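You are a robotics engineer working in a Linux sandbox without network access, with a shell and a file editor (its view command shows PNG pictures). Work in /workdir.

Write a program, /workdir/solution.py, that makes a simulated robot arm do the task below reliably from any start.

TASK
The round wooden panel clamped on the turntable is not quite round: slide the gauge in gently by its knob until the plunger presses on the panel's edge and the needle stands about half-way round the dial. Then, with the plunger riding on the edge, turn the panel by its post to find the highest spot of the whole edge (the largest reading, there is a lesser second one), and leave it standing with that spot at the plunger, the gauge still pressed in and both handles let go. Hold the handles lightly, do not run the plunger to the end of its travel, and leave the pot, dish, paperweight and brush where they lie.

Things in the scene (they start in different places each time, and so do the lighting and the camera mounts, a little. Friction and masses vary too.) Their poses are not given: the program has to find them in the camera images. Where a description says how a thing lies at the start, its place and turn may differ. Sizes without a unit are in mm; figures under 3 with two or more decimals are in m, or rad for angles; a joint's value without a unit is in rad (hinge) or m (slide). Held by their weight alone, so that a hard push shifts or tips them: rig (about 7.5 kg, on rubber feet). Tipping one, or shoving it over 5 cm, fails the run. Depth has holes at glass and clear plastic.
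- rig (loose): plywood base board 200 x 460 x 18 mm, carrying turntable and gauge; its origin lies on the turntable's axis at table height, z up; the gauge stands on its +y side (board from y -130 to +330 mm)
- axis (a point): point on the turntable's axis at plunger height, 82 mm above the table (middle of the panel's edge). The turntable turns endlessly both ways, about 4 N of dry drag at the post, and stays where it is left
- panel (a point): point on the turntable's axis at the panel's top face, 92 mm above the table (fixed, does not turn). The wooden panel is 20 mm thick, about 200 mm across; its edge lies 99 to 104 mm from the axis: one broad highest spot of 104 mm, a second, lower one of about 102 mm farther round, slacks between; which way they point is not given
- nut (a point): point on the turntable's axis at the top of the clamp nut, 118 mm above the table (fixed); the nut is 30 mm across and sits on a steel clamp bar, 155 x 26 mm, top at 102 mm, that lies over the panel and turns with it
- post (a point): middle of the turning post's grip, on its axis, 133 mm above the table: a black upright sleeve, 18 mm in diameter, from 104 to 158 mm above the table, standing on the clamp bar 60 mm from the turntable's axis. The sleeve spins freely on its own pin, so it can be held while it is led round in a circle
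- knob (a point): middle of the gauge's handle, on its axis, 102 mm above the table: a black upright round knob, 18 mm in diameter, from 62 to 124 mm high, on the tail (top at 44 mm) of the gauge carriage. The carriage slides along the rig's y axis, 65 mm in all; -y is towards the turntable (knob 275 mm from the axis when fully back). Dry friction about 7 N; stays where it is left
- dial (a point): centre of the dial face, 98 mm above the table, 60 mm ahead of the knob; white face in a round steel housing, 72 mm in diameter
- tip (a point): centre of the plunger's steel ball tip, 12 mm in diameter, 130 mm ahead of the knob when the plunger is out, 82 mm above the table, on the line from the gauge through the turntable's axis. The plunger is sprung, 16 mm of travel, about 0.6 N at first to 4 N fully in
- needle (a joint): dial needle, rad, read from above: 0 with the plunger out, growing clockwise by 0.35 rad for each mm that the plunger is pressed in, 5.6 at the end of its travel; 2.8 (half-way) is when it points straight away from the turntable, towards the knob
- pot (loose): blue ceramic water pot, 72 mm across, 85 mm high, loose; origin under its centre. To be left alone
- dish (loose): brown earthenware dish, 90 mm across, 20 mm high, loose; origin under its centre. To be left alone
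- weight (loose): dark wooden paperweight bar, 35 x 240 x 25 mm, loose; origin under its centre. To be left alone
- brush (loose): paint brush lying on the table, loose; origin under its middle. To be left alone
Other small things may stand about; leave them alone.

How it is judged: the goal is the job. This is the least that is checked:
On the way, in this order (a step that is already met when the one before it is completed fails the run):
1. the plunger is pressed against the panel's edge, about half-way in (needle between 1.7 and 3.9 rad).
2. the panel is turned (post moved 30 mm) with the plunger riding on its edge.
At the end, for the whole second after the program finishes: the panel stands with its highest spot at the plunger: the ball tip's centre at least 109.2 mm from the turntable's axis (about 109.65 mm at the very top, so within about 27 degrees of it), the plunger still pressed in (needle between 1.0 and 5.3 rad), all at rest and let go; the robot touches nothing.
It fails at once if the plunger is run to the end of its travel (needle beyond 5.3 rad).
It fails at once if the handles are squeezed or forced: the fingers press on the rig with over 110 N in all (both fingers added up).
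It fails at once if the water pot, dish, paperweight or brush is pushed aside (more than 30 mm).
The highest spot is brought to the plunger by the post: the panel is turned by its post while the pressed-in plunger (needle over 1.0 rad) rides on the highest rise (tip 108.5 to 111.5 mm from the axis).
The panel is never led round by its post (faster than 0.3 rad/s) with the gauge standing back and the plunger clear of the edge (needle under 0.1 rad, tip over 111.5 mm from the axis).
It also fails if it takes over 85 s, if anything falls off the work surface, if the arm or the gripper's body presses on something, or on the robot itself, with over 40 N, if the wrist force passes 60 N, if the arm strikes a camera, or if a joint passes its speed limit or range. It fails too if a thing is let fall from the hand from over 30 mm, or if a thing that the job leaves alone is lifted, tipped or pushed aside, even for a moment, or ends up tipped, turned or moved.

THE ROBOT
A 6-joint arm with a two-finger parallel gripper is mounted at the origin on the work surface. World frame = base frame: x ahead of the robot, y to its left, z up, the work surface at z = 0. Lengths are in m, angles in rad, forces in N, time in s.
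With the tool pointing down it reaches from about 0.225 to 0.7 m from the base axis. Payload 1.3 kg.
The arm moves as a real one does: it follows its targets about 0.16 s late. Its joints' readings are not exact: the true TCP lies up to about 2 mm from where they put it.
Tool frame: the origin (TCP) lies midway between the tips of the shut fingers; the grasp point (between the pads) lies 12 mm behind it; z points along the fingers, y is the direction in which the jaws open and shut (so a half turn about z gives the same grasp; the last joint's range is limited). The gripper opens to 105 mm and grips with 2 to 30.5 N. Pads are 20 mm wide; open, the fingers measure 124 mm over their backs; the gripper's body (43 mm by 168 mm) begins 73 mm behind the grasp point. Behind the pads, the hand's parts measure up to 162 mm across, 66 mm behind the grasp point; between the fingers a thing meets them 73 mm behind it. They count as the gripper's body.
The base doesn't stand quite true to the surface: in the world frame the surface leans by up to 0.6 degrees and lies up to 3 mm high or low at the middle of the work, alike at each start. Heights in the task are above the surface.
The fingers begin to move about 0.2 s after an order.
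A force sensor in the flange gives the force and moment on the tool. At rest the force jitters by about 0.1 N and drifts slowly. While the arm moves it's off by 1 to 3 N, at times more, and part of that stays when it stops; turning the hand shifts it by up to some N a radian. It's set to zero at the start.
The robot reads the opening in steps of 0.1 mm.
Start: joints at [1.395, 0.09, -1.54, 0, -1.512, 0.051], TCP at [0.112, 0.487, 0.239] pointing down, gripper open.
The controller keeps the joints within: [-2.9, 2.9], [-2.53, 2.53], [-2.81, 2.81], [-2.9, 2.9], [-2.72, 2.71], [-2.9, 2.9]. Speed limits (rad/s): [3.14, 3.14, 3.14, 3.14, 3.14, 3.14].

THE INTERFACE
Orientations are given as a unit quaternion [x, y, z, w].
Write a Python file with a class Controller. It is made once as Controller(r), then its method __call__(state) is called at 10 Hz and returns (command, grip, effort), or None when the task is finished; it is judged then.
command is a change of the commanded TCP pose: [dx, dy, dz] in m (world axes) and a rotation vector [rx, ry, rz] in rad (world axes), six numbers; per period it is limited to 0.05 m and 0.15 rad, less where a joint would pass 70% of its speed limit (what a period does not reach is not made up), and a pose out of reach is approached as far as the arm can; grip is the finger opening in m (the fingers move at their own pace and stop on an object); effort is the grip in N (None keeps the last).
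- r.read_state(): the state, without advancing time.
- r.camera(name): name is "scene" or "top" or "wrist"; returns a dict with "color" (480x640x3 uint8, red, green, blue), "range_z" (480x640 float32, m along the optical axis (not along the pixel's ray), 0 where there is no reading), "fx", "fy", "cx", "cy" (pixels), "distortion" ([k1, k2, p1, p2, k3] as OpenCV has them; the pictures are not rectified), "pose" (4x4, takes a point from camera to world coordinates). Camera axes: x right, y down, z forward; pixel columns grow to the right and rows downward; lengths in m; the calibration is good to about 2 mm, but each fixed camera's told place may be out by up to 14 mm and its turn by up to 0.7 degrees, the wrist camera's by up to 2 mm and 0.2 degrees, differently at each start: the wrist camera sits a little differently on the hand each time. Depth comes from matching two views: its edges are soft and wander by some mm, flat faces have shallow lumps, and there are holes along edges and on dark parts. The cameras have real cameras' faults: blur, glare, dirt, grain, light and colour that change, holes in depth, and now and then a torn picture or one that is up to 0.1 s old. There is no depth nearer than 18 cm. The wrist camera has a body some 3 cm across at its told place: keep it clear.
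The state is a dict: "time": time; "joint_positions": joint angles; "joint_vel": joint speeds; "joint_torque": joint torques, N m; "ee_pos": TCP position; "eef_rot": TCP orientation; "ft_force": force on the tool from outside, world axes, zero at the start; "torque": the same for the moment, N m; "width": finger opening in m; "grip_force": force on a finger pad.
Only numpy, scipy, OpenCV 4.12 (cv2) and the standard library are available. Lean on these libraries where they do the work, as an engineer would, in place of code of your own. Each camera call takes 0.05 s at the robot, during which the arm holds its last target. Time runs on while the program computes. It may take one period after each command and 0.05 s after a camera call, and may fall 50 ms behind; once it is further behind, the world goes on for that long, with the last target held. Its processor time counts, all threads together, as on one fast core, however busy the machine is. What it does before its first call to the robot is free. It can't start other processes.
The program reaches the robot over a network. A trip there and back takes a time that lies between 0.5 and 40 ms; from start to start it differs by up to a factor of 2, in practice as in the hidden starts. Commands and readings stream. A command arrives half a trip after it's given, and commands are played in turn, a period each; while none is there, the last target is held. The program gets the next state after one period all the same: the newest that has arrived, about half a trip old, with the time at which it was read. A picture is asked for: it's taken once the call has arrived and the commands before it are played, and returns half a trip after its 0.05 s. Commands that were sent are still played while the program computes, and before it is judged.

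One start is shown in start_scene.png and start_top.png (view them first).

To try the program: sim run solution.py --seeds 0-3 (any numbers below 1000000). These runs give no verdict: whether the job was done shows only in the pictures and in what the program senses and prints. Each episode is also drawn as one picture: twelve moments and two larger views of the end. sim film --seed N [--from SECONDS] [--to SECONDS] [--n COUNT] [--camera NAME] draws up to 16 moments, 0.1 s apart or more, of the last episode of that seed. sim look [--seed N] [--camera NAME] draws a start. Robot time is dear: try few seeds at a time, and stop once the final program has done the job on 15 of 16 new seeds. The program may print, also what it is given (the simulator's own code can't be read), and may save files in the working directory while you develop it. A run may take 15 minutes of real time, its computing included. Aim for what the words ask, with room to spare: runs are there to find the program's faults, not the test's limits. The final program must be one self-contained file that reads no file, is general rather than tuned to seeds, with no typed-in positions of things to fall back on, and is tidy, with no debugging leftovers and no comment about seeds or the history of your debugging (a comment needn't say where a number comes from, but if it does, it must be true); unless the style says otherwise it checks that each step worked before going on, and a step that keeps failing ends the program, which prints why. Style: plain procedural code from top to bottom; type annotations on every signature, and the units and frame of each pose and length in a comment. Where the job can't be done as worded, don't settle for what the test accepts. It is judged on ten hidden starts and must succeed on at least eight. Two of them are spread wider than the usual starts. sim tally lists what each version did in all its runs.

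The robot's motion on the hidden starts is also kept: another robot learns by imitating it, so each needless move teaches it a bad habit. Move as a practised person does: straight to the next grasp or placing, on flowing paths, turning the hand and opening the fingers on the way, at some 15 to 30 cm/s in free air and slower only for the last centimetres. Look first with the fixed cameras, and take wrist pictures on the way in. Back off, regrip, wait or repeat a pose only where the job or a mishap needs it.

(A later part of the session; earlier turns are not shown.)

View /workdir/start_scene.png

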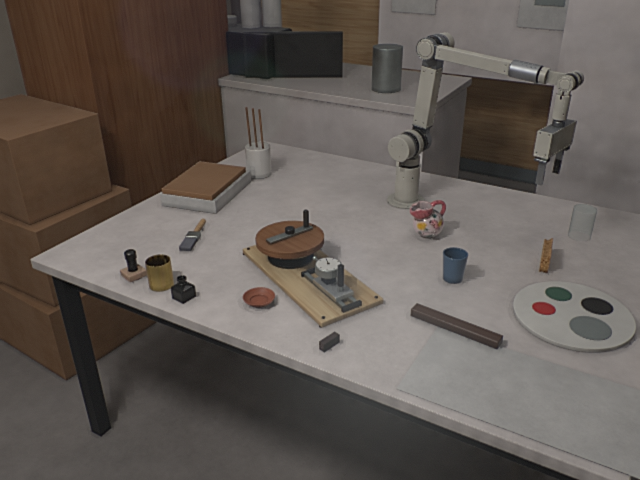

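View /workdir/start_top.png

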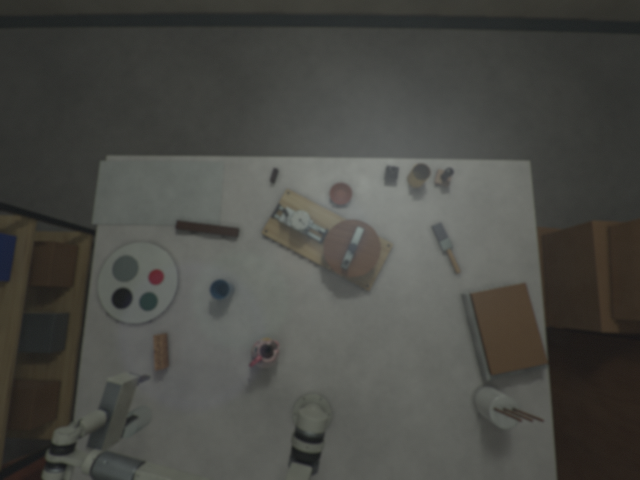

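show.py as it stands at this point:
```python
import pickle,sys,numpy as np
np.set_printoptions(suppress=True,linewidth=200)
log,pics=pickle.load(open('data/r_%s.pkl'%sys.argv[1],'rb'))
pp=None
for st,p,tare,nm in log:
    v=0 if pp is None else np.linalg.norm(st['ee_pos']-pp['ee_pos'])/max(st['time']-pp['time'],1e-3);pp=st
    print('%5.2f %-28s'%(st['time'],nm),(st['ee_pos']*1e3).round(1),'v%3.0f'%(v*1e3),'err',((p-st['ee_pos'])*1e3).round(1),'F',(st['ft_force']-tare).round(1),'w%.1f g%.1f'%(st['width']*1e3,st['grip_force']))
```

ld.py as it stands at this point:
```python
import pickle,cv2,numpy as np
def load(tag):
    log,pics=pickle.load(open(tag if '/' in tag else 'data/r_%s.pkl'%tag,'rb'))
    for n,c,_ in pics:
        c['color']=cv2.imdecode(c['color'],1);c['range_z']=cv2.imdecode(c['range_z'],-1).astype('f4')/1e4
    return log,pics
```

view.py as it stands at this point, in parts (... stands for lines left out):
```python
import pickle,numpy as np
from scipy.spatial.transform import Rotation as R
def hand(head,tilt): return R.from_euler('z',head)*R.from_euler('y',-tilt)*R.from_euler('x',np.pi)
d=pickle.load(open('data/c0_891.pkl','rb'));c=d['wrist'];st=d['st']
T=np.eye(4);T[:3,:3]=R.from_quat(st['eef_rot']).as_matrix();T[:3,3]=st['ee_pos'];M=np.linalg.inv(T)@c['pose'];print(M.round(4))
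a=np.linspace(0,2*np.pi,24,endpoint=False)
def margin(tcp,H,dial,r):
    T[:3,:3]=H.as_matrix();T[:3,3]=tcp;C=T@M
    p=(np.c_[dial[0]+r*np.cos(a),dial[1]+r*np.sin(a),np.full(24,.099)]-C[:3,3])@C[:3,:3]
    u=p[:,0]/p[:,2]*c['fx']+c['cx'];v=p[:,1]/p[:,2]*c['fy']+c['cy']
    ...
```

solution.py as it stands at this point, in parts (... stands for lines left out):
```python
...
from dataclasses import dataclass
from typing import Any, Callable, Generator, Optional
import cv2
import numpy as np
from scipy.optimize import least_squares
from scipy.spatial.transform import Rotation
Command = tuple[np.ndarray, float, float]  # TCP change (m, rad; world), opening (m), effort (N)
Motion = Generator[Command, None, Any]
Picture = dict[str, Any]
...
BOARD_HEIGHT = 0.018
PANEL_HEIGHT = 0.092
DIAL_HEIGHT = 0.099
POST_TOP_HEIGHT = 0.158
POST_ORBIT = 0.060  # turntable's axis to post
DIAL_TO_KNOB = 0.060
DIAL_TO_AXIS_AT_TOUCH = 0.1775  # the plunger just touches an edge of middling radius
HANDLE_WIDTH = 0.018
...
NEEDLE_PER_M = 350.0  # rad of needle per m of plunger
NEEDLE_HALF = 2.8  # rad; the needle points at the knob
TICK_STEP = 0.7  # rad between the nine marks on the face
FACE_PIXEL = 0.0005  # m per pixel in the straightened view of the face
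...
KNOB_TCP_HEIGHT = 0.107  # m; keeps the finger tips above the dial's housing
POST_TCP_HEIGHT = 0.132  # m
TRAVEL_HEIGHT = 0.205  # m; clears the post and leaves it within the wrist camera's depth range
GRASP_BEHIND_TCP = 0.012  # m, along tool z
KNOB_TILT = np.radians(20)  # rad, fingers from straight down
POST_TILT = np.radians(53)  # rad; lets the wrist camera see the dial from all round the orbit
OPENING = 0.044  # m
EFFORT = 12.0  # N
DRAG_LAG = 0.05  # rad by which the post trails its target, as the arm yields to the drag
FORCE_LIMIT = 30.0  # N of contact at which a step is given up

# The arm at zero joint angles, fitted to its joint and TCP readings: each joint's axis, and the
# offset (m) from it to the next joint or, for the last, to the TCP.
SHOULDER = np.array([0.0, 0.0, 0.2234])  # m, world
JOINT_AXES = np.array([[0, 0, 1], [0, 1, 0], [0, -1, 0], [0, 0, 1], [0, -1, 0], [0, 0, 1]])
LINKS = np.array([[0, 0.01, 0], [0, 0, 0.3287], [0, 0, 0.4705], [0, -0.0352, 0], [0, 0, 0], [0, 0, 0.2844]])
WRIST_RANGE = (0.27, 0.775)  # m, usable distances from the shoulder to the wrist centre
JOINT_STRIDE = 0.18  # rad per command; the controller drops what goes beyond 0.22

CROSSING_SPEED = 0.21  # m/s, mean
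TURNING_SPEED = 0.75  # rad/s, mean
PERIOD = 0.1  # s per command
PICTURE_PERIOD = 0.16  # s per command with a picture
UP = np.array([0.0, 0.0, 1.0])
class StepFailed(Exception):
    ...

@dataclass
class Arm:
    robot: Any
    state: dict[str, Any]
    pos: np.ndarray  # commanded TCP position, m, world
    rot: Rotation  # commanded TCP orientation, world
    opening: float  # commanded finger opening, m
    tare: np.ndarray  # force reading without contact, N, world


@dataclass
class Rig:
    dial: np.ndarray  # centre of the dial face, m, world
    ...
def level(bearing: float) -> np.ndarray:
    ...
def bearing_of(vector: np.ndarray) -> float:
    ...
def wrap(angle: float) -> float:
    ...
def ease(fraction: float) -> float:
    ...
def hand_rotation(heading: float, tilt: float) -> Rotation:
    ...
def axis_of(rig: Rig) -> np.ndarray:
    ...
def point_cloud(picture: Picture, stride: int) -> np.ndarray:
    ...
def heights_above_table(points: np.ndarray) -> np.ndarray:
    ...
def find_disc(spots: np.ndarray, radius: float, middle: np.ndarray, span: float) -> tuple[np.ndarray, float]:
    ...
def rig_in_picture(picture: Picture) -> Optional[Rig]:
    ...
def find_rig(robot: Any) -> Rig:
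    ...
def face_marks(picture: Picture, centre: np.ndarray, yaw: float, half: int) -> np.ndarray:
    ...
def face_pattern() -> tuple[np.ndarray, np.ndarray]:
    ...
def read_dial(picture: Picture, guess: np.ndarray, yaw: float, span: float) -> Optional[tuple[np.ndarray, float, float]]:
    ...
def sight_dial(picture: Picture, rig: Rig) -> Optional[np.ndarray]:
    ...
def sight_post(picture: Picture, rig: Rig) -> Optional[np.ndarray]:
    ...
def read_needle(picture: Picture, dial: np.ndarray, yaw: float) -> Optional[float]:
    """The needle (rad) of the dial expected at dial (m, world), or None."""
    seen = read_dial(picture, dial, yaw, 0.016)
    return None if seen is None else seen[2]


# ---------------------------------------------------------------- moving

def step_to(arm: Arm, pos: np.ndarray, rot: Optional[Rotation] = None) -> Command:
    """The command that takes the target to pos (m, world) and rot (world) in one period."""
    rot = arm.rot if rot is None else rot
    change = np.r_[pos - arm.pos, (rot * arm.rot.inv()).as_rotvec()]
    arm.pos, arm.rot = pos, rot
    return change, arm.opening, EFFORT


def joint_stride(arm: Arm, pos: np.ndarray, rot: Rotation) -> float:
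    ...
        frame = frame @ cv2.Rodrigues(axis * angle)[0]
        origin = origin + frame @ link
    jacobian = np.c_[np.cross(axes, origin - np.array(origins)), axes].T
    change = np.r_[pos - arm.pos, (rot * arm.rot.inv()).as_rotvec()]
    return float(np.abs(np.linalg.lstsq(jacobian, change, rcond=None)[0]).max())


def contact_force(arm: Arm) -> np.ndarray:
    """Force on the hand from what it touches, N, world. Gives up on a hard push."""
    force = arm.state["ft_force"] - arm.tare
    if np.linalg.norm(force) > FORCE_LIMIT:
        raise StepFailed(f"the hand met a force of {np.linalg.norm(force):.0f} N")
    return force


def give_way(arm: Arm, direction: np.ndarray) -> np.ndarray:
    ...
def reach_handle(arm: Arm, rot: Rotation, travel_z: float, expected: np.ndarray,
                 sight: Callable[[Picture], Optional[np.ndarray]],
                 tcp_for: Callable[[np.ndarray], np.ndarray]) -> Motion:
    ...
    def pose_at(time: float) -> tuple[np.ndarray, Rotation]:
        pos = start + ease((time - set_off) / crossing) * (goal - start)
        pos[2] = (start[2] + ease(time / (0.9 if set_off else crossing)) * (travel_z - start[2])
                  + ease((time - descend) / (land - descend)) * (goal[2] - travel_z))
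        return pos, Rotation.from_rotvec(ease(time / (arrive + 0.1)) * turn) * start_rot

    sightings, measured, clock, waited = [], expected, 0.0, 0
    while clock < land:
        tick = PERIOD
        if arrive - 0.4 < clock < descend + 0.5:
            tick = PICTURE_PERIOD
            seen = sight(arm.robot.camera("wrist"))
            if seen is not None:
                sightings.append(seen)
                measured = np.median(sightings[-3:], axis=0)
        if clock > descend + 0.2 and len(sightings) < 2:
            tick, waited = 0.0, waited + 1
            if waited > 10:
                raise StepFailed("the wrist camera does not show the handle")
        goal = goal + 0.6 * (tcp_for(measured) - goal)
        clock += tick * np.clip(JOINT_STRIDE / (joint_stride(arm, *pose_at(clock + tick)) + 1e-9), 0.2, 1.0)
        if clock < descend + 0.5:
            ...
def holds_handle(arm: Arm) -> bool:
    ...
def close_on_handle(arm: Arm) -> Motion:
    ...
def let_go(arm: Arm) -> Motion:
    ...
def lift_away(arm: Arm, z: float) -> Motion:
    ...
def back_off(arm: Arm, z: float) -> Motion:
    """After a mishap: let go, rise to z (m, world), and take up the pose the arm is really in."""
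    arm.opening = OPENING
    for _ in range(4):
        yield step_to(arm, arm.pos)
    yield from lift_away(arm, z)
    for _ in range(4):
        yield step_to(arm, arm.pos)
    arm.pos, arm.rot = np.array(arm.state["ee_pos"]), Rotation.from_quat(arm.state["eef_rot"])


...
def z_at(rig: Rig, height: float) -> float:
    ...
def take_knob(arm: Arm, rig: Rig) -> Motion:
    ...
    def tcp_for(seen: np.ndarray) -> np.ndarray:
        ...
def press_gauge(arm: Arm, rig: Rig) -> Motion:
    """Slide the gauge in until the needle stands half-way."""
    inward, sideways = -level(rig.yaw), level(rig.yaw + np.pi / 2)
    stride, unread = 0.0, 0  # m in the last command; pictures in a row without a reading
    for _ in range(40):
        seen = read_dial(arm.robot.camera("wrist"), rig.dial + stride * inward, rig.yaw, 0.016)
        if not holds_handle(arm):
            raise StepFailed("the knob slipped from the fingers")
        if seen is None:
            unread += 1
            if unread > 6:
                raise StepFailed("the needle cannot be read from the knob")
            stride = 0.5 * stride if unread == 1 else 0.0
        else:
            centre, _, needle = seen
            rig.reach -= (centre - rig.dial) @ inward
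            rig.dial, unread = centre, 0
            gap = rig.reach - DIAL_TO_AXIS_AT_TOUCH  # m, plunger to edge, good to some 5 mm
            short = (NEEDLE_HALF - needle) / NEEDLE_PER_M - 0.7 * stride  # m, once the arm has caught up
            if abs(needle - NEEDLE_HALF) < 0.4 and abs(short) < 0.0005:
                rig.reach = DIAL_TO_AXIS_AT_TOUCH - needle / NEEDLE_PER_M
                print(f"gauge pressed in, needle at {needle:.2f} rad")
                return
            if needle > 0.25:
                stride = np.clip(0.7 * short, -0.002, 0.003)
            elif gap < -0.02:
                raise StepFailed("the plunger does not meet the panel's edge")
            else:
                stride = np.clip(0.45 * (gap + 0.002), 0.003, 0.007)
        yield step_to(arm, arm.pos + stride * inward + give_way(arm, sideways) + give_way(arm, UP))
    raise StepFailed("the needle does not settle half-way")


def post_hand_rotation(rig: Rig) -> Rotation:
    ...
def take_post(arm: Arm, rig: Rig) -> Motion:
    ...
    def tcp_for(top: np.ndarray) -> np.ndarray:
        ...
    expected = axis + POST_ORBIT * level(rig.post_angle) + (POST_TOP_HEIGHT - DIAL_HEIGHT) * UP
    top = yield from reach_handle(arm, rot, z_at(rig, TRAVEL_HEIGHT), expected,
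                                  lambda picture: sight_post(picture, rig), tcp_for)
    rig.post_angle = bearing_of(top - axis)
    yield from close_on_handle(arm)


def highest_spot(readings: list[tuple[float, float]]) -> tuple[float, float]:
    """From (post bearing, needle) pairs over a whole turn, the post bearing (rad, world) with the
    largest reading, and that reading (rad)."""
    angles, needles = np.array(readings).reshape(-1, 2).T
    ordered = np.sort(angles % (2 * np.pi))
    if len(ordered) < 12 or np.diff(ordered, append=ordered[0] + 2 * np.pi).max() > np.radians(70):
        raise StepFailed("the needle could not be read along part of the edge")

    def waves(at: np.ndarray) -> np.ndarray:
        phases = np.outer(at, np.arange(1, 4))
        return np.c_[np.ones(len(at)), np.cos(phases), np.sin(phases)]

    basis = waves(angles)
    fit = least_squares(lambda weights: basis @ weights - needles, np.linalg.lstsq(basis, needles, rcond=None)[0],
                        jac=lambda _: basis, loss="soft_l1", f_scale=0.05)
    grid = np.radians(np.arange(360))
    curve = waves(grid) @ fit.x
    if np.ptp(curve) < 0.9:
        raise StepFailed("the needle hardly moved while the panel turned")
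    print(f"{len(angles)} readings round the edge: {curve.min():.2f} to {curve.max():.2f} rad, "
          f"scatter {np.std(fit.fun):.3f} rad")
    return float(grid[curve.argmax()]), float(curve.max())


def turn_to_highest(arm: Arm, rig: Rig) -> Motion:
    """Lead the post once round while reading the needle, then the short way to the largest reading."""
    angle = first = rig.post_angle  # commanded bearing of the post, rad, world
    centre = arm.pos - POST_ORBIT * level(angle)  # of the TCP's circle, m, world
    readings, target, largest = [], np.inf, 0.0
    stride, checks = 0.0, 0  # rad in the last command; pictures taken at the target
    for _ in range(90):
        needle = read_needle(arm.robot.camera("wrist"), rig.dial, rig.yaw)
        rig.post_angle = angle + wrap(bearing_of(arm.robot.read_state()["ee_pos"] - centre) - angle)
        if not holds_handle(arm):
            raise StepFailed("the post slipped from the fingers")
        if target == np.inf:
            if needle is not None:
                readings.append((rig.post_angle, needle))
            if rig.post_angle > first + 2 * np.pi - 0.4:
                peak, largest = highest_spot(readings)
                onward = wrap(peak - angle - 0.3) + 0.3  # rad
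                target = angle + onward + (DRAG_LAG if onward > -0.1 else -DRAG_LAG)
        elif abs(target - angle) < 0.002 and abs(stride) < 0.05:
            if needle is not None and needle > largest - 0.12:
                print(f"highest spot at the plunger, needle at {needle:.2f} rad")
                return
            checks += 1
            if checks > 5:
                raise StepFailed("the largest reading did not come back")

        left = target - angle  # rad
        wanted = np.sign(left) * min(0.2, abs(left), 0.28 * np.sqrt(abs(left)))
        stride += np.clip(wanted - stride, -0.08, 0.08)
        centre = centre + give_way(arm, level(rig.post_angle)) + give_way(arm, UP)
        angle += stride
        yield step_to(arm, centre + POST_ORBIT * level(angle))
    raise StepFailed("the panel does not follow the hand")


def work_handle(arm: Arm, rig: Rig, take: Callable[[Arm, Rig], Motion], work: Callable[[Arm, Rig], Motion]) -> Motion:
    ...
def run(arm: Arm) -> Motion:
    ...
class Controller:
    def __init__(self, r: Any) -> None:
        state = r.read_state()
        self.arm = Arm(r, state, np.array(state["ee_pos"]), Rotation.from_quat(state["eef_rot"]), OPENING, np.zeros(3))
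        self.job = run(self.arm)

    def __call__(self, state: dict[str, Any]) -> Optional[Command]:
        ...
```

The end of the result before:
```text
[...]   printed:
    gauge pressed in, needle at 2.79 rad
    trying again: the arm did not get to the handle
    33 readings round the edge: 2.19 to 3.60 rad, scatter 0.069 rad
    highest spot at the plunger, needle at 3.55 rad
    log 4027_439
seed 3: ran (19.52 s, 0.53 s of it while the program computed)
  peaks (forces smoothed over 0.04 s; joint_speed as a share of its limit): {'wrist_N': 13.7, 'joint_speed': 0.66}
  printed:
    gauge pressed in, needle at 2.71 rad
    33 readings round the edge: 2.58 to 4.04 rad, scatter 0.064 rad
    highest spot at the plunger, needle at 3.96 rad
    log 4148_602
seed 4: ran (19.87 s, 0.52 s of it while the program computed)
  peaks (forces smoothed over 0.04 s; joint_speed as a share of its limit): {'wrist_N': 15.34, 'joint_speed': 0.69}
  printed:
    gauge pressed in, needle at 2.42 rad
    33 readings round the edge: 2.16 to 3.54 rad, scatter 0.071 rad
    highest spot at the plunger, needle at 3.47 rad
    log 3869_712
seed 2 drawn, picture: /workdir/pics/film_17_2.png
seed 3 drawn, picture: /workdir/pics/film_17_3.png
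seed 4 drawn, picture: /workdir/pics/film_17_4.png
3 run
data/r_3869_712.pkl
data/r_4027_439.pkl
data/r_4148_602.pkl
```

```bash
cd /workdir; python3 show.py 3869_712 | tail -n +24;  python3 - <<'E'
import pickle,numpy as np
np.set_printoptions(suppress=True,linewidth=200)
log,pics=pickle.load(open('data/r_4027_439.pkl','rb'))
for st,p,t,nm in log:
    if 6.5<st['time']<11: print(round(st['time'],2),nm,st['joint_positions'].round(2),(st['joint_vel']/3.14).round(2),((p-st['ee_pos'])*1e3).round(1))
E
cat > curve.py <<'E'
import sys,glob,numpy as np,cv2,solution as S
from ld import load
ims=[]
for f in sorted(glob.glob('data/r_*')):
    log,pics=load(f)
    T=[l for l in log if 'turn_to' in l[3]]
    if len(T)<20: continue
    P=np.array([l[0]['ee_pos'] for l in T]);A=np.c_[2*P[:,:2],np.ones(len(P))];x=np.linalg.lstsq(A,(P[:,:2]**2).sum(1),rcond=None)[0];c=x[:2]
    rig=S.rig_in_picture(pics[0][1]) ;rig.dial=rig.dial-.04*S.level(rig.yaw)
    sd=[S.sight_dial(p[1],rig) for p in pics if p[2]['time']>T[0][0]['time']][:20];sd=np.median([s for s in sd if s is not None],0)
    im=np.full((300,720,3),255,np.uint8);R=[]
    for n,cm,st in pics:
        if st['time']>T[0][0]['time']:
            nd=S.read_needle(cm,sd[:3],sd[3]);a=S.bearing_of(st['ee_pos'][:2]-c)
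            if nd: R.append((a,nd))
    pk,top=S.highest_spot(R[:33])
    for i,(a,nd) in enumerate(R): cv2.circle(im,(int(np.degrees(S.wrap(a-pk))*2+360),int(40+(top-nd)*150)),3,(255,0,0) if i<33 else (0,0,255) if i<len(R)-1 else (0,200,0),-1)
    for d in(-27,0,27): cv2.line(im,(360+2*d,0),(360+2*d,300),(160,160,160))
    cv2.line(im,(0,40),(720,40),(160,160,160));cv2.putText(im,f[7:-4],(5,20),0,.6,(0,0,0))
    rr=np.linalg.norm(P[:,:2]-c,axis=1);print(f,'radius',rr.mean().round(4),rr.std().round(4),'final off deg',np.degrees(S.wrap(S.bearing_of(P[-1,:2]-c)-pk)).round(1))
    ims.append(im)
if len(ims)%2: ims.append(ims[0]*0)
cv2.imwrite('a.png',np.vstack([np.hstack(ims[i:i+2]) for i in range(0,len(ims),2)]))
E
python3 curve.py
```

View /workdir/a.png

```text
 2.43 take_knob/reach_handle       [571.  266.7 212.3] v226 err [ 43.  -18.7  -5.9] F [0. 0. 0.] w44.0 g0.0
 2.53 take_knob/reach_handle       [588.8 258.1 211.2] v198 err [ 44.  -19.6  -6.2] F [0. 0. 0.] w44.0 g0.0
 2.70 take_knob/reach_handle       [609.8 248.3 209.4] v140 err [ 31.  -13.9 -12.8] F [0. 0. 0.] w44.0 g0.0
 2.86 take_knob/reach_handle       [628.3 240.8 207.3] v127 err [ 13.2  -6.9 -26.5] F [0. 0. 0.] w44.0 g0.0
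 3.02 take_knob/reach_handle       [638.7 235.9 198.6] v 86 err [  2.9  -2.2 -38.5] F [-0.8  0.7  1.4] w44.0 g0.0
 3.18 take_knob/reach_handle       [642.8 235.7 187.4] v 76 err [ -1.1  -2.  -40.7] F [1.7 0.7 2.5] w44.0 g0.0
 3.28 take_knob/reach_handle       [642.9 235.5 173.1] v143 err [ -1.2  -1.7 -39.1] F [1.  1.8 1.8] w44.0 g0.0
 3.38 take_knob/reach_handle       [642.1 234.8 156.5] v167 err [ -0.3  -1.1 -33.2] F [2.1 2.  0.9] w44.0 g0.0
 3.48 take_knob/reach_handle       [641.9 234.5 142.6] v139 err [ -0.1  -0.8 -27.2] F [1.1 2.1 0.3] w44.0 g0.0
 3.58 take_knob/reach_handle       [641.9 234.4 131. ] v116 err [ -0.1  -0.7 -20.1] F [0.8 1.8 1.6] w44.0 g0.0
 3.68 take_knob/reach_handle       [641.8 234.4 121.7] v 93 err [ -0.   -0.7 -11.8] F [-0.1  0.8  0.7] w44.0 g0.0
 3.78 take_knob/close_on_handle    [641.8 234.3 115.4] v 63 err [-0.  -0.6 -5.6] F [0.7 1.9 1. ] w44.0 g0.0
 3.88 take_knob/close_on_handle    [641.9 234.3 112.5] v 29 err [-0.1 -0.6 -2.6] F [-0.1  1.4  0.2] w44.0 g0.0
 3.98 take_knob/close_on_handle    [642.1 234.4 111.8] v  7 err [-0.3 -0.7 -1.9] F [ 0.2 -0.   0.5] w44.0 g0.0
 4.08 take_knob/close_on_handle    [642.1 234.5 111.7] v  1 err [-0.3 -0.8 -1.8] F [ 0.1 -0.2  0.1] w31.6 g0.0
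 4.18 press_gauge                  [642.1 233.8 111.6] v  7 err [-2.3 -6.8 -1.4] F [-4.9 -1.5  3.5] w17.6 g12.0
 4.35 press_gauge                  [642.1 233.8 111.5] v  0 err [ -4.3 -13.5  -0.7] F [-4.9 -0.4  6.1] w17.6 g12.0
 4.51 press_gauge                  [641.9 233.4 111.6] v  2 err [ -5.8 -20.   -0.6] F [2.8 7.5 2.8] w17.6 g12.0
 4.67 press_gauge                  [640.3 226.8 111.5] v 41 err [ -5.5 -20.2  -0.5] F [4.7 7.3 1.7] w17.6 g12.0
 4.83 press_gauge                  [638.7 219.9 111.4] v 44 err [ -5.3 -20.2  -0.3] F [4.9 7.1 2.7] w17.6 g12.0
 5.00 press_gauge                  [637.1 212.9 111.4] v 43 err [ -4.5 -17.5  -0.2] F [3.9 7.5 1.4] w17.6 g12.0
 5.16 press_gauge                  [635.6 206.8 111.3] v 40 err [ -3.4 -13.   -0.1] F [4.1 8.1 0.6] w17.6 g12.0
 5.33 let_go                       [634.6 202.5 111.3] v 27 err [ 0.   0.  -0.1] F [4.3 8.3 1. ] w17.6 g12.0
 5.48 let_go                       [634.2 200.9 111.3] v 10 err [ 0.4  1.6 -0.1] F [4.3 8.5 1.2] w17.6 g12.0
 5.58 let_go                       [634.2 200.9 111.3] v  1 err [ 0.4  1.5 -0.1] F [3.6 4.3 0.9] w17.6 g12.0
 5.68 take_post/reach_handle       [633.3 200.  109.7] v 20 err [1.3 2.5 4.4] F [0. 0. 0.] w30.0 g0.0
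 5.78 take_post/reach_handle       [633.7 200.3 110. ] v  6 err [ 0.9  2.1 12.4] F [0. 0. 0.] w42.2 g0.0
 5.88 take_post/reach_handle       [633.9 200.8 110.6] v  8 err [-0.3 -0.1 24.7] F [0. 0. 0.] w43.8 g0.0
 5.98 take_post/reach_handle       [634.9 202.4 117.1] v 68 err [-4.2 -6.9 34. ] F [0. 0. 0.] w44.0 g0.0
 6.08 take_post/reach_handle       [634.6 203.6 129.3] v123 err [ -8.6 -16.6  38.6] F [0. 0. 0.] w44.0 g0.0
 6.18 take_post/reach_handle       [632.7 200.7 143.4] v145 err [-12.8 -25.2  40.3] F [0. 0. 0.] w44.0 g0.0
 6.28 take_post/reach_handle       [629.1 194.3 159.1] v174 err [-16.9 -32.8  37.4] F [0. 0. 0.] w44.0 g0.0
 6.38 take_post/reach_handle       [623.9 184.8 175.1] v193 err [-20.5 -39.2  29.8] F [0. 0. 0.] w44.0 g0.0
 6.48 take_post/reach_handle       [617.2 172.5 189.4] v200 err [-23.2 -44.2  18.5] F [0. 0. 0.] w44.0 g0.0
 6.58 take_post/reach_handle       [609.  157.9 200. ] v198 err [-24.5 -46.8   7.8] F [0. 0. 0.] w44.0 g0.0
 6.68 take_post/reach_handle       [599.8 141.5 205.8] v197 err [-23.5 -45.5   2. ] F [0. 0. 0.] w44.0 g0.0
 6.78 take_post/reach_handle       [590.5 124.9 207.7] v191 err [-21.6 -42.4   0.2] F [0. 0. 0.] w44.0 g0.0
 6.88 take_post/reach_handle       [581.9 108.9 208. ] v181 err [-20.  -39.3  -0.1] F [0. 0. 0.] w44.0 g0.0
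 6.98 take_post/reach_handle       [574.5  94.  208.4] v167 err [-19.5 -36.9  -0.5] F [0. 0. 0.] w44.0 g0.0
 7.08 take_post/reach_handle       [567.2  80.3 208.4] v155 err [-19.2 -35.8  -0.5] F [0. 0. 0.] w44.0 g0.0
 7.18 take_post/reach_handle       [560.3  67.4 208.4] v147 err [-18.7 -34.6  -0.5] F [0. 0. 0.] w44.0 g0.0
 7.28 take_post/reach_handle       [553.4  54.7 208.8] v144 err [-18.6 -34.4  -2.4] F [0. 0. 0.] w44.0 g0.0
 7.45 take_post/reach_handle       [545.1  37.7 212.7] v115 err [-12.7 -20.9 -14.5] F [0. 0. 0.] w44.0 g0.0
 7.61 take_post/reach_handle       [537.4  26.1 209.1] v 91 err [ -5.1  -9.1 -24.7] F [0. 0. 0.] w44.0 g0.0
 7.78 take_post/reach_handle       [534.3  20.5 202.2] v 57 err [ -2.1  -3.6 -34.5] F [-0.2 -1.5 -1.3] w44.0 g0.0
 7.93 take_post/reach_handle       [534.7  19.8 192.4] v 62 err [ -2.5  -2.8 -35.1] F [-0.6  1.4 -0.2] w44.0 g0.0
 8.03 take_post/reach_handle       [534.4  19.7 180.5] v119 err [ -2.2  -2.7 -32.4] F [ 0.2  0.6 -0.4] w44.0 g0.0
 8.13 take_post/reach_handle       [533.9  19.6 167.7] v128 err [ -1.7  -2.7 -27. ] F [-0.1 -0.6 -1.7] w44.0 g0.0
 8.23 take_post/reach_handle       [533.5  19.4 156.4] v113 err [ -1.3  -2.5 -20.7] F [ 0.6 -0.6 -0.3] w44.0 g0.0
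 8.33 take_post/reach_handle       [533.2  19.2 147.3] v 91 err [ -1.   -2.3 -13.8] F [-0.6  1.  -1.3] w44.0 g0.0
 8.43 take_post/reach_handle       [533.1  19.1 140.6] v 66 err [-0.9 -2.1 -7.2] F [-0.9 -0.1 -1.1] w44.0 g0.0
 8.53 take_post/close_on_handle    [533.   19.  136.8] v 39 err [-0.8 -2.  -3.3] F [-0.8 -0.8 -1.5] w44.0 g0.0
 8.63 take_post/close_on_handle    [533.   18.9 135.3] v 14 err [-0.9 -2.  -1.9] F [-0.4 -1.5 -1.1] w44.0 g0.0
 8.73 take_post/close_on_handle    [533.1  18.8 135. ] v  3 err [-0.9 -1.9 -1.6] F [0.2 0.1 0. ] w44.0 g0.0
 8.83 take_post/close_on_handle    [533.1  18.8 134.9] v  1 err [-1.  -1.9 -1.5] F [-0.1  0.   0.2] w31.6 g0.0
 8.93 turn_to_highest              [533.4  18.6 134.9] v  4 err [-3.5 -5.8 -1.5] F [ 0.9 -0.4  0.5] w17.6 g12.0
 9.10 turn_to_highest              [533.3  18.4 134.9] v  1 err [ -6.9 -14.6  -1.5] F [ 2.8  2.5 -0. ] w17.6 g12.0
 9.26 turn_to_highest              [531.8  15.9 134.9] v 18 err [ -7.6 -24.   -1.5] F [ 5.1  4.3 -1.7] w17.6 g12.0
 9.43 turn_to_highest              [528.4   8.3 134.8] v 50 err [ -3.9 -28.4  -1.4] F [ 4.9  6.  -0.8] w17.6 g12.0
 9.58 turn_to_highest              [525.7  -1.8 134.7] v 66 err [  1.8 -30.1  -1.2] F [5.4 5.  2.3] w17.6 g12.0
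 9.75 turn_to_highest              [524.9 -13.2 134.6] v 69 err [  7.4 -29.7  -0.7] F [2.1 6.5 4.2] w17.6 g12.0
 9.92 turn_to_highest              [526.4 -24.8 134.4] v 70 err [ 12.6 -28.    0.1] F [-4.2  5.2  6.4] w17.6 g12.0
10.08 turn_to_highest              [530.4 -36.4 134.3] v 74 err [ 16.9 -24.8   0.9] F [-7.1  4.3  6. ] w17.6 g12.0
10.25 turn_to_highest              [536.5 -47.1 134.3] v 74 err [ 20.9 -20.6   1.4] F [-5.8  3.4  4.5] w17.6 g12.0
10.42 turn_to_highest              [544.2 -55.9 134.2] v 70 err [ 24.3 -16.1   1.7] F [-6.8  3.2  3.6] w17.6 g12.0
10.58 turn_to_highest              [553.8 -63.1 134.1] v 72 err [ 26.6 -10.8   1.9] F [-6.6  1.2  2.4] w17.6 g12.0
10.75 turn_to_highest              [564.5 -68.6 134.1] v 72 err [27.8 -5.   1.9] F [-5.8  3.2  0.5] w17.6 g12.0
10.92 turn_to_highest              [576.1 -71.5 134.1] v 71 err [27.9  0.9  1.9] F [-5.9  2.8 -0.8] w17.6 g12.0
11.08 turn_to_highest              [588.4 -72.1 134.1] v 74 err [26.4  6.7  1.9] F [-5.9  1.6  0. ] w17.6 g12.0
11.25 turn_to_highest              [600.4 -70.2 134.2] v 73 err [23.9 12.   1.8] F [-6.2  0.2 -2.4] w17.6 g12.0
11.42 turn_to_highest              [611.7 -65.9 134.2] v 72 err [20.6 16.7  1.5] F [-5.9 -1.6 -3.2] w17.6 g12.0
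11.58 turn_to_highest              [622.  -59.4 134.3] v 73 err [16.4 20.5  0.9] F [-4.5 -3.4 -4.8] w17.6 g12.0
11.75 turn_to_highest              [630.8 -51.  134.4] v 73 err [11.6 23.4  0.3] F [-2.5 -3.8 -5.3] w17.6 g12.0
11.92 turn_to_highest              [637.7 -40.9 134.5] v 73 err [ 6.3 25.2 -0.3] F [-1.7 -4.7 -4.9] w17.6 g12.0
12.08 turn_to_highest              [642.5 -29.5 134.6] v 74 err [ 0.7 25.7 -1. ] F [-0.7 -5.  -5.6] w17.6 g12.0
12.25 turn_to_highest              [645.3 -16.4 134.6] v 80 err [-6.3 24.2 -0.9] F [-8.7 -2.5  0.9] w17.6 g12.0
12.42 turn_to_highest              [645.2  -5.1 134.7] v 68 err [-12.9  23.3  -0.9] F [-10.7  -5.7   2.1] w17.6 g12.0
12.58 turn_to_highest              [642.7   5.3 134.8] v 64 err [-18.5  22.1  -1.1] F [-4.6 -5.4 -0.4] w17.6 g12.0
12.75 turn_to_highest              [637.7  16.3 135. ] v 73 err [-22.5  18.8  -1.6] F [ 2.9 -2.8 -3.5] w17.6 g12.0
12.92 turn_to_highest              [629.3  28.  135.2] v 86 err [-24.5  13.1  -2. ] F [ 4.4 -1.1 -3.6] w17.6 g12.0
13.07 turn_to_highest              [620.6  35.8 135.2] v 74 err [-27.1   9.   -2.5] F [ 6.3  0.2 -4.3] w17.6 g12.0
13.24 turn_to_highest              [609.9  42.2 135.3] v 74 err [-28.3   4.2  -2.9] F [ 6.1  0.8 -4.1] w17.6 g12.0
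13.40 turn_to_highest              [598.6  46.1 135.3] v 76 err [-28.9  -0.9  -3.1] F [ 4.7  0.  -3.3] w17.6 g12.0
13.57 turn_to_highest              [586.9  47.9 135.2] v 71 err [-28.6  -6.4  -3.4] F [ 6.  -3.3 -3.2] w17.7 g12.0
13.72 turn_to_highest              [575.9  47.2 135.2] v 69 err [-28.1 -11.7  -3.5] F [ 6.6 -2.6 -2.7] w17.7 g12.0
13.89 turn_to_highest              [564.3  44.3 135.2] v 72 err [-25.6 -16.7  -3.8] F [ 7.5 -1.2 -3.4] w17.7 g12.0
14.05 turn_to_highest              [554.   39.4 135.2] v 72 err [-22.7 -21.5  -4. ] F [ 7.3  0.1 -3.5] w17.7 g12.0
14.22 turn_to_highest              [544.5  32.3 135.1] v 71 err [-18.3 -25.3  -4.3] F [ 7.6  1.5 -4. ] w17.6 g12.0
14.38 turn_to_highest              [536.9  24.1 135. ] v 71 err [-13.7 -28.8  -4.3] F [ 7.   2.4 -2.3] w17.6 g12.0
14.54 turn_to_highest              [530.9  14.2 134.9] v 69 err [ -8.4 -31.   -4.2] F [ 5.2  3.8 -1.3] w17.6 g12.0
14.70 turn_to_highest              [526.7   3.4 134.9] v 73 err [ -2.1 -32.3  -4.7] F [ 7.7  4.4 -5. ] w17.6 g12.0
14.87 turn_to_highest              [524.7  -8.  134.8] v 69 err [  4.7 -32.3  -5. ] F [ 9.2  5.8 -4.7] w17.6 g12.0
15.03 turn_to_highest              [525.2 -18.1 134.6] v 64 err [ 10.2 -32.5  -4.9] F [0.6 5.2 0.6] w17.6 g12.0
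15.19 turn_to_highest              [528.1 -29.7 134.4] v 71 err [ 14.4 -30.2  -4. ] F [-10.    3.3   6.4] w17.6 g12.0
15.35 turn_to_highest              [533.4 -41.6 134.3] v 83 err [ 17.5 -26.2  -3.1] F [-11.9  -1.3   6.8] w17.6 g12.0
15.52 turn_to_highest              [540.8 -52.1 134.3] v 77 err [ 20.5 -21.3  -2.9] F [-8.2 -0.2  3. ] w17.6 g12.0
15.68 turn_to_highest              [548.7 -59.5 134.2] v 68 err [ 24.  -17.   -2.7] F [-7.4  0.7  2.4] w17.6 g12.0
15.84 turn_to_highest              [558.8 -65.9 134.2] v 71 err [ 26.  -11.3  -2.7] F [-7.3  1.7  0.9] w17.6 g12.0
16.00 turn_to_highest              [569.3 -70.  134.2] v 72 err [27.2 -5.3 -2.6] F [-5.5  2.1  0.7] w17.6 g12.0
16.17 turn_to_highest              [581.7 -72.  134.1] v 76 err [26.   1.1 -2.6] F [-6.9  2.5  1.3] w17.6 g12.0
16.32 turn_to_highest              [593.7 -71.5 134.1] v 76 err [22.3  5.7 -2.6] F [-6.3  1.4  1.8] w17.6 g12.0
16.49 turn_to_highest              [605.5 -68.6 134.1] v 73 err [15.8  7.4 -2.3] F [-6.5  0.2  3. ] w17.6 g12.0
16.66 turn_to_highest              [614.5 -64.5 134.1] v 60 err [ 9.   5.6 -2.3] F [-5.3 -0.3  2.4] w17.6 g12.0
16.82 turn_to_highest              [620.7 -60.6 134.2] v 44 err [ 2.6  1.9 -2.1] F [-5.9 -0.7  2.8] w17.6 g12.0
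16.99 let_go                       [623.8 -58.1 134.2] v 24 err [ 0.   0.  -2.1] F [-5.3 -0.9  2.9] w17.6 g12.0
17.16 let_go                       [624.5 -57.5 134.2] v  5 err [-0.7 -0.6 -2.1] F [-5.4 -1.3  3.6] w17.6 g12.0
17.26 let_go                       [624.9 -57.2 134.2] v  5 err [-1.  -0.9 -2.1] F [-4.3 -2.2  3.4] w17.6 g12.0
17.36                              [625.2 -56.  133.4] v 14 err [-1.3 -2.1  1.3] F [-0.2  1.6  0.2] w30.0 g0.0
17.46                              [625.2 -55.5 133.2] v  5 err [-1.4 -2.5  9. ] F [0.2 0.4 0.3] w42.2 g0.0
17.56                              [624.9 -55.4 133.1] v  3 err [-1.1 -2.7 19.8] F [0.4 1.5 0.5] w43.8 g0.0
17.66                              [624.  -55.2 135.7] v 27 err [-0.2 -2.9 29.3] F [ 1.1  0.7 -0.7] w44.0 g0.0
17.76                              [624.3 -55.6 145.4] v 98 err [-0.4 -2.5 30.3] F [ 1.8  0.8 -0.1] w44.0 g0.0
17.86                              [624.8 -56.1 158.2] v128 err [-0.9 -2.  25. ] F [-0.3  0.6  0.2] w44.0 g0.0
17.96                              [625.  -56.4 170.3] v121 err [-1.2 -1.7 15.5] F [ 0.3  1.4 -0.2] w44.0 g0.0
18.06                              [625.1 -56.3 179.7] v 94 err [-1.3 -1.7  6.2] F [-0.   0.5  1.1] w44.0 g0.0
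6.55 take_post/reach_handle [ 0.3   0.34 -1.59 -0.31 -0.99  0.97] [ 0.    0.01  0.   -0.   -0.01  0.  ] [1.7 1.4 4.1]
6.65 take_post/reach_handle [ 0.3   0.34 -1.59 -0.31 -0.99  0.97] [ 0.   -0.    0.01 -0.   -0.    0.  ] [ 1.5  1.4 12.5]
6.75 take_post/reach_handle [ 0.3   0.34 -1.59 -0.31 -0.99  0.96] [-0.   -0.01 -0.    0.   -0.   -0.04] [ 0.  -1.  24.8]
6.85 take_post/reach_handle [ 0.3   0.33 -1.59 -0.31 -0.99  0.94] [-0.   -0.07 -0.02  0.    0.02 -0.08] [-4.8 -8.5 33.9]
6.95 take_post/reach_handle [ 0.3   0.3  -1.6  -0.3  -0.98  0.91] [-0.01 -0.12 -0.06  0.02  0.04 -0.13] [-10.4 -20.4  38.4]
7.05 take_post/reach_handle [ 0.29  0.25 -1.63 -0.29 -0.96  0.86] [-0.05 -0.17 -0.11  0.04  0.07 -0.2 ] [-15.6 -31.7  40.1]
7.15 take_post/reach_handle [ 0.27  0.19 -1.67 -0.28 -0.94  0.78] [-0.08 -0.21 -0.14  0.07  0.1  -0.28] [-20.4 -41.6  37.1]
7.25 take_post/reach_handle [ 0.24  0.12 -1.72 -0.25 -0.9   0.68] [-0.12 -0.24 -0.17  0.12  0.13 -0.37] [-24.7 -50.1  29.5]
7.35 take_post/reach_handle [ 0.2   0.04 -1.78 -0.2  -0.86  0.55] [-0.16 -0.25 -0.19  0.2   0.15 -0.48] [-27.9 -56.8  18.2]
7.45 take_post/reach_handle [ 0.14 -0.03 -1.84 -0.12 -0.81  0.38] [-0.21 -0.24 -0.19  0.29  0.15 -0.59] [-28.9 -59.1   7.7]
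7.55 take_post/reach_handle [ 0.07 -0.1  -1.9  -0.02 -0.77  0.19] [-0.23 -0.19 -0.17  0.37  0.12 -0.66] [-27.5 -56.9   2. ]
7.65 take_post/reach_handle [-0.   -0.15 -1.95  0.1  -0.74 -0.03] [-0.25 -0.14 -0.14  0.41  0.07 -0.69] [-25.3 -53.2   0.2]
7.75 take_post/reach_handle [-0.08 -0.19 -1.98  0.23 -0.73 -0.24] [-0.25 -0.1  -0.1   0.42  0.   -0.69] [-23.2 -49.4   0. ]
7.85 take_post/reach_handle [-0.16 -0.22 -2.01  0.36 -0.73 -0.45] [-0.25 -0.06 -0.06  0.4  -0.05 -0.65] [-22.4 -46.3  -0.4]
7.95 take_post/reach_handle [-0.24 -0.23 -2.02  0.49 -0.76 -0.65] [-0.25 -0.02 -0.03  0.37 -0.1  -0.6 ] [-21.8 -44.8  -0.4]
8.05 take_post/reach_handle [-0.31 -0.23 -2.03  0.6  -0.79 -0.83] [-0.24 -0.   -0.02  0.33 -0.14 -0.56] [-21.8 -44.7  -0.4]
8.15 take_post/reach_handle [-0.39 -0.23 -2.03  0.69 -0.84 -1.  ] [-0.24  0.02  0.    0.29 -0.17 -0.53] [-22.1 -45.2  -2.9]
8.25 take_post/reach_handle [-0.46 -0.22 -2.03  0.78 -0.9  -1.16] [-0.24  0.07  0.02  0.25 -0.2  -0.5 ] [-21.1 -46.5  -2.6]
8.42 take_post/reach_handle [-0.57 -0.18 -2.01  0.87 -0.99 -1.36] [-0.15  0.07  0.04  0.14 -0.16 -0.33] [-12.9 -31.7 -10. ]
8.58 take_post/reach_handle [-0.64 -0.14 -1.99  0.94 -1.07 -1.51] [-0.1   0.08  0.03  0.09 -0.11 -0.23] [ -5.7 -16.4 -23.1]
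8.75 take_post/reach_handle [-0.68 -0.1  -1.98  0.97 -1.11 -1.61] [-0.04  0.06  0.    0.05 -0.02 -0.13] [ -2.7  -9.  -33.7]
8.92 take_post/reach_handle [-0.69 -0.07 -1.98  1.   -1.11 -1.66] [-0.01  0.05 -0.01  0.04  0.02 -0.09] [ -3.6  -6.7 -34.7]
9.02 take_post/reach_handle [-0.69 -0.05 -1.99  1.01 -1.1  -1.69] [-0.01  0.07 -0.04  0.04  0.04 -0.1 ] [ -3.9  -6.1 -33.1]
9.12 take_post/reach_handle [-0.7  -0.03 -2.    1.02 -1.08 -1.72] [-0.01  0.06 -0.03  0.04  0.04 -0.09] [ -3.4  -6.1 -27.4]
9.22 take_post/reach_handle [-0.7  -0.01 -2.01  1.03 -1.07 -1.75] [-0.01  0.05 -0.02  0.03  0.03 -0.07] [ -2.9  -6.  -20.9]
9.32 take_post/reach_handle [-0.7   0.01 -2.02  1.04 -1.06 -1.77] [-0.    0.04 -0.02  0.03  0.03 -0.06] [ -2.7  -5.9 -13.8]
9.42 take_post/reach_handle [-0.7   0.02 -2.02  1.05 -1.05 -1.78] [-0.    0.03 -0.01  0.02  0.02 -0.04] [-2.5 -5.8 -7.1]
9.52 back_off [-0.7   0.03 -2.02  1.05 -1.05 -1.79] [-0.    0.01 -0.    0.01  0.01 -0.02] [-2.5 -5.8 -3. ]
9.62 back_off [-0.7   0.03 -2.02  1.06 -1.05 -1.8 ] [-0.    0.   -0.    0.    0.   -0.01] [-2.5 -5.7 -1.5]
9.72 back_off [-0.7   0.03 -2.02  1.06 -1.05 -1.8 ] [ 0.  0.  0.  0.  0. -0.] [-2.6 -5.6 -1.2]
9.82 back_off [-0.7   0.03 -2.02  1.06 -1.05 -1.8 ] [-0.  0. -0.  0. -0. -0.] [-2.6 -5.6 -1.1]
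9.92 back_off/lift_away [-0.7   0.03 -2.02  1.06 -1.05 -1.8 ] [-0.  0. -0. -0.  0.  0.] [-2.6 -5.6  2.8]
10.02 back_off/lift_away [-0.7   0.03 -2.02  1.06 -1.05 -1.8 ] [ 0.  0.  0. -0. -0.  0.] [-2.5 -5.6 13.5]
10.12 back_off/lift_away [-0.7   0.03 -2.02  1.06 -1.05 -1.79] [ 0.   -0.01 -0.   -0.02 -0.02  0.04] [-2.  -5.9 29. ]
10.22 back_off/lift_away [-0.7   0.02 -2.02  1.05 -1.06 -1.77] [-0.   -0.06  0.01 -0.04 -0.04  0.08] [-0.3 -6.9 41.6]
10.32 back_off/lift_away [-0.7  -0.   -2.01  1.03 -1.07 -1.74] [-0.   -0.08  0.04 -0.05 -0.05  0.1 ] [-0.7 -6.1 43.5]
10.42 back_off/lift_away [-0.7  -0.03 -2.    1.02 -1.09 -1.71] [ 0.   -0.08  0.04 -0.05 -0.06  0.11] [-1.2 -5.  37.6]
10.52 back_off/lift_away [-0.7  -0.05 -1.99  1.   -1.11 -1.68] [ 0.   -0.07  0.04 -0.04 -0.05  0.1 ] [-1.4 -4.6 25.7]
10.62 back_off [-0.7  -0.07 -1.97  0.99 -1.12 -1.65] [ 0.   -0.05  0.04 -0.03 -0.04  0.07] [-1.7 -4.5 12.7]
10.72 back_off [-0.7  -0.08 -1.97  0.98 -1.13 -1.63] [ 0.   -0.02  0.02 -0.01 -0.02  0.03] [-2.1 -4.7  4.4]
10.82 back_off [-0.7  -0.08 -1.96  0.98 -1.14 -1.63] [ 0.   -0.01  0.01 -0.01 -0.01  0.01] [-2.2 -5.2  1.2]
10.92 back_off [-0.7  -0.09 -1.96  0.98 -1.14 -1.62] [ 0. -0.  0. -0. -0.  0.] [-2.1 -5.5  0.5]
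33 readings round the edge: 2.16 to 3.54 rad, scatter 0.067 rad
data/r_3869_712.pkl radius 0.06 0.0002 final off deg -4.7
33 readings round the edge: 2.18 to 3.59 rad, scatter 0.065 rad
data/r_4027_439.pkl radius 0.06 0.0002 final off deg -4.2
33 readings round the edge: 2.58 to 4.03 rad, scatter 0.065 rad
data/r_4148_602.pkl radius 0.0599 0.0003 final off deg 8.5
```

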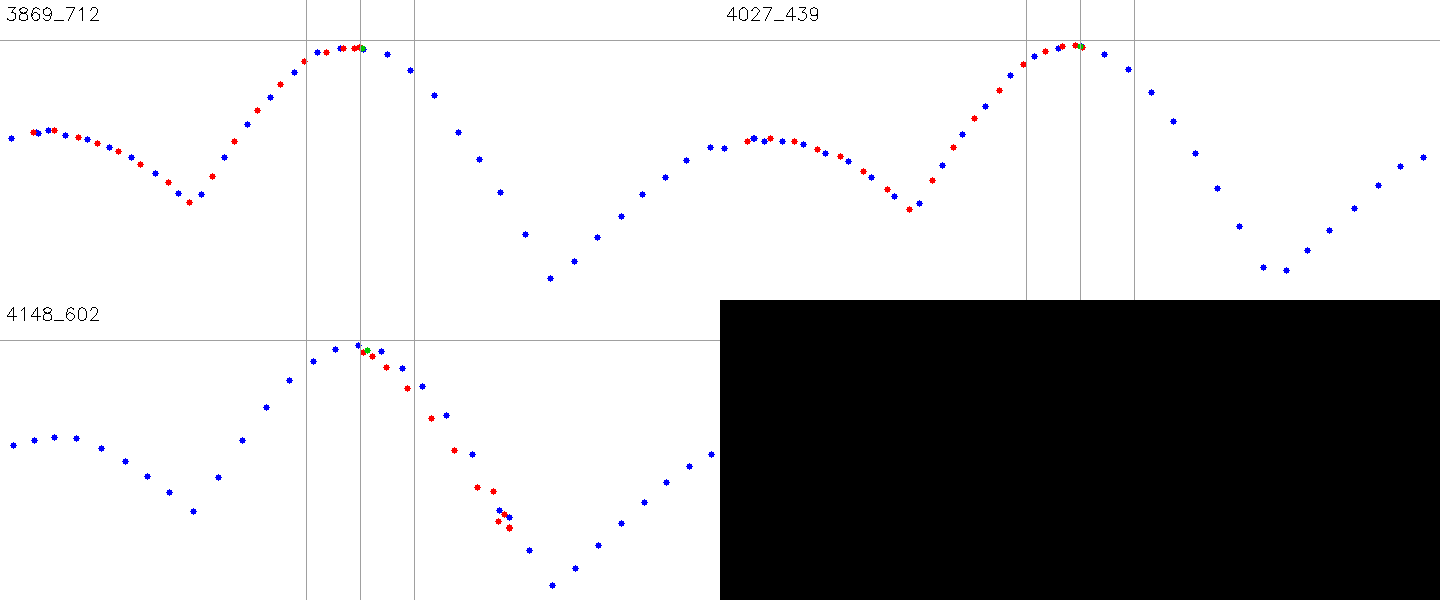

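```bash
cd /workdir; python3 - <<'E'
s=open('solution.py').read()
def rep(a,b):
    global s
    assert s.count(a)==1,a
    s=s.replace(a,b)
a=s.index('def step_to'); b=s.index('def contact_force')
s=s[:a]+'''def joint_change(joints: np.ndarray, pos: np.ndarray, rot: Rotation) -> np.ndarray:
    """The joint move (rad) from joints that brings the TCP to a nearby pos (m, world) and rot (world)."""
    frame, tcp, axes, origins = np.eye(3), SHOULDER, [], []
    for axis, link, angle in zip(JOINT_AXES, LINKS, joints):
        axes.append(frame @ axis)
        origins.append(tcp)
        frame = frame @ cv2.Rodrigues(axis * angle)[0]
        tcp = tcp + frame @ link
    jacobian = np.c_[np.cross(axes, tcp - np.array(origins)), axes].T
    error = np.r_[pos - tcp, (rot * Rotation.from_matrix(frame * [-1, -1, 1]).inv()).as_rotvec()]
    return np.linalg.solve(jacobian.T @ jacobian + 1e-4 * np.eye(6), jacobian.T @ error)


def step_to(arm: Arm, pos: np.ndarray, rot: Optional[Rotation] = None) -> Command:
    """The command that takes the target to pos (m, world) and rot (world) in one period."""
    rot = arm.rot if rot is None else rot
    change = np.r_[pos - arm.pos, (rot * arm.rot.inv()).as_rotvec()]
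    arm.pos, arm.rot = pos, rot
    for _ in range(2):
        arm.joints = arm.joints + joint_change(arm.joints, pos, rot)
    return change, arm.opening, EFFORT


'''+s[b:]
rep('''        clock += tick * np.clip(JOINT_STRIDE / (joint_stride(arm, *pose_at(clock + tick)) + 1e-9), 0.2, 1.0)
''','''        stride = np.abs(joint_change(arm.joints, *pose_at(clock + tick))).max()  # rad
        clock += tick * max(JOINT_STRIDE / max(stride, JOINT_STRIDE), 0.2)
''')
rep("JOINT_STRIDE = 0.18 ","JOINT_STRIDE = 0.19 ")
rep('''    opening: float  #''','''    joints: np.ndarray  # joint angles of the commanded pose, rad
    opening: float  #''')
rep('''Arm(r, state, np.array(state["ee_pos"]), Rotation.from_quat(state["eef_rot"]), OPENING, np.zeros(3))''','''Arm(r, state, np.array(state["ee_pos"]), Rotation.from_quat(state["eef_rot"]),
                       np.array(state["joint_positions"]), OPENING, np.zeros(3))''')
rep('''Rotation.from_quat(arm.state["eef_rot"])
''','''Rotation.from_quat(arm.state["eef_rot"])
    arm.joints = np.array(arm.state["joint_positions"])
''')
rep("if abs(needle - NEEDLE_HALF) < 0.4 and abs(short) < 0.0005:","if abs(needle - NEEDLE_HALF) < 0.25 and abs(stride) < 0.0015:")
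rep("np.clip(0.45 * (gap + 0.002), 0.003, 0.007)","np.clip(0.33 * gap, 0.003, 0.007)")
a=s.index('    def waves('); b=s.index('def turn_to_highest')
s=s[:a]+'''    # A few harmonics tell the highest rise from the lesser one; a parabola then finds its top.
    grid = np.radians(np.arange(360))
    curve = harmonics(grid) @ robust_fit(harmonics(angles), needles)
    if np.ptp(curve) < 0.9:
        raise StepFailed("the needle hardly moved while the panel turned")
    offsets = wrap(angles - grid[curve.argmax()])
    near = np.abs(offsets) < np.radians(45)
    if near.sum() < 4:
        raise StepFailed("too few readings on the highest rise")
    trials = np.radians(np.arange(-15, 16))
    top = np.polyval(robust_fit(np.vander(offsets[near], 3), needles[near]), trials)
    print(f"{len(angles)} readings round the edge, from {needles.min():.2f} to a top of {top.max():.2f} rad")
    return float(grid[curve.argmax()] + trials[top.argmax()]), float(top.max())


'''+s[b:]
rep('''def highest_spot(''','''def harmonics(angles: np.ndarray) -> np.ndarray:
    """A constant and the first three harmonics, one row per angle (rad)."""
    phases = np.outer(angles, np.arange(1, 4))
    return np.c_[np.ones(len(angles)), np.cos(phases), np.sin(phases)]


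def robust_fit(basis: np.ndarray, needles: np.ndarray) -> np.ndarray:
    """Weights of the basis columns that fit the needle readings (rad), heedless of stray ones."""
    start = np.linalg.lstsq(basis, needles, rcond=None)[0]
    return least_squares(lambda weights: basis @ weights - needles, start, jac=lambda _: basis.copy(),
                         loss="soft_l1", f_scale=0.04).x


def highest_spot(''')
rep("needle > largest - 0.12","needle > largest - 0.09")
open('solution.py','w').write(s)
E
cat > prof.py <<'E'
import pickle,cProfile,pstats,solution as S,cv2
cv2.setNumThreads(1)
d=pickle.load(open('data/c0_891.pkl','rb'))
cProfile.run("S.rig_in_picture(d['top'])",'p.out');pstats.Stats('p.out').sort_stats('tottime').print_stats(8)
E
python3 prof.py | tail -16
cat > sights.py <<'E'
import glob,numpy as np,solution as S
from ld import load
np.set_printoptions(suppress=True,linewidth=200)
for f in sorted(glob.glob('data/r_*')):
    log,pics=load(f)
    rig=S.rig_in_picture(pics[0][1])
    ph=lambda t:[l[3] for l in log if l[0]['time']<t][-1]
    K=[p for p in pics[1:] if ph(p[2]['time']).startswith('take_knob')]
    sd=[S.sight_dial(p[1],rig) for p in K];m=np.median([s for s in sd if s is not None][-3:],0)
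    print(f,'dial',[None if s is None else ((s-m)*1e3).round(1).tolist() for s in sd])
    T=[l for l in log if 'turn_to' in l[3]]
    if len(T)<20: continue
    P=np.array([l[0]['ee_pos'] for l in T]);A=np.c_[2*P[:,:2],np.ones(len(P))];c=np.linalg.lstsq(A,(P[:,:2]**2).sum(1),rcond=None)[0][:2]
    from scipy.spatial.transform import Rotation as R
    c=c-.012*R.from_quat(T[0][0]['eef_rot']).apply([0,0,1])[:2]
    r0=rig.reach;pa0=rig.post_angle
    rig.dial=m[:3];rig.yaw=m[3];rig.reach=np.linalg.norm(m[:2]-c)
    K=[p for p in pics[1:] if ph(p[2]['time']).startswith('take_post')]
    sp=[S.sight_post(p[1],rig) for p in K];ok=[s for s in sp if s is not None];mp=np.median(ok[-3:],0)
    print('   post',[None if s is None else ((s-mp)*1e3).round(1).tolist() for s in sp])
    print('   reach err %.1f yaw err %.2f post r %.1f coarse post err %.1f post at %.0f'%((r0-rig.reach)*1e3,np.degrees(m[3]-S.bearing_of(m[:2]-c)),np.linalg.norm(mp[:2]-c)*1e3,np.degrees(S.wrap(pa0-S.bearing_of(mp[:2]-c))),np.degrees(S.wrap(pa0-m[3]))))
E
python3 sights.py
```

```text
         705 function calls in 0.170 seconds

   Ordered by: internal time
   List reduced from 132 to 8 due to restriction <8>

   ncalls  tottime  percall  cumtime  percall filename:lineno(function)
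        1    0.035    0.035    0.098    0.098 /workdir/solution.py:122(point_cloud)
        1    0.032    0.032    0.032    0.032 {undistortPoints}
        1    0.026    0.026    0.169    0.169 /workdir/solution.py:160(rig_in_picture)
        1    0.013    0.013    0.022    0.022 /workdir/solution.py:135(heights_above_table)
        2    0.011    0.005    0.011    0.005 {filter2D}
        7    0.005    0.001    0.005    0.001 {method 'nonzero' of 'numpy.ndarray' objects}
       14    0.004    0.000    0.004    0.000 {method 'astype' of 'numpy.ndarray' objects}


data/r_3869_712.pkl dial [[0.5, -0.1, -0.1, 0.0], [0.0, 0.0, -0.0, 0.0], [-0.1, -0.5, 0.0, 7.0], [0.0, 0.0, 0.0, -1.7]]
   post [None, [0.1, 0.4, 0.1], [0.0, 0.0, 0.0], [-0.4, -0.0, -0.2]]
   reach err 6.1 yaw err -0.03 post r 60.2 coarse post err -1.4 post at 73
data/r_4027_439.pkl dial [[-0.4, 0.2, -0.0, -7.0], [0.0, 0.0, 0.0, 2.6], [0.0, 0.0, 0.0, -0.9], [0.0, 0.0, -0.1, 0.0]]
   post [None, [0.9, 1.7, 2.0], [0.2, 0.7, 0.0], [0.7, 0.4, 0.1], [0.5, 0.1, 0.0], [0.5, 0.3, 1.2], [0.2, 0.3, 0.0], [-0.1, 0.0, -0.1], [0.0, -0.0, 0.9]]
   reach err -3.4 yaw err 0.08 post r 60.4 coarse post err -1.2 post at -164
data/r_4148_602.pkl dial [[-0.1, -0.5, -0.0, 1.7], [0.0, 0.0, 0.0, 0.0], [-0.1, -0.5, 0.0, 4.4], [0.0, 0.0, -0.1, -2.6]]
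   post [None, [0.0, 0.5, 0.1], [-0.3, -0.0, -0.1], [0.0, 0.0, 0.0]]
   reach err -2.1 yaw err -0.07 post r 59.3 coarse post err -2.0 post at -38
```

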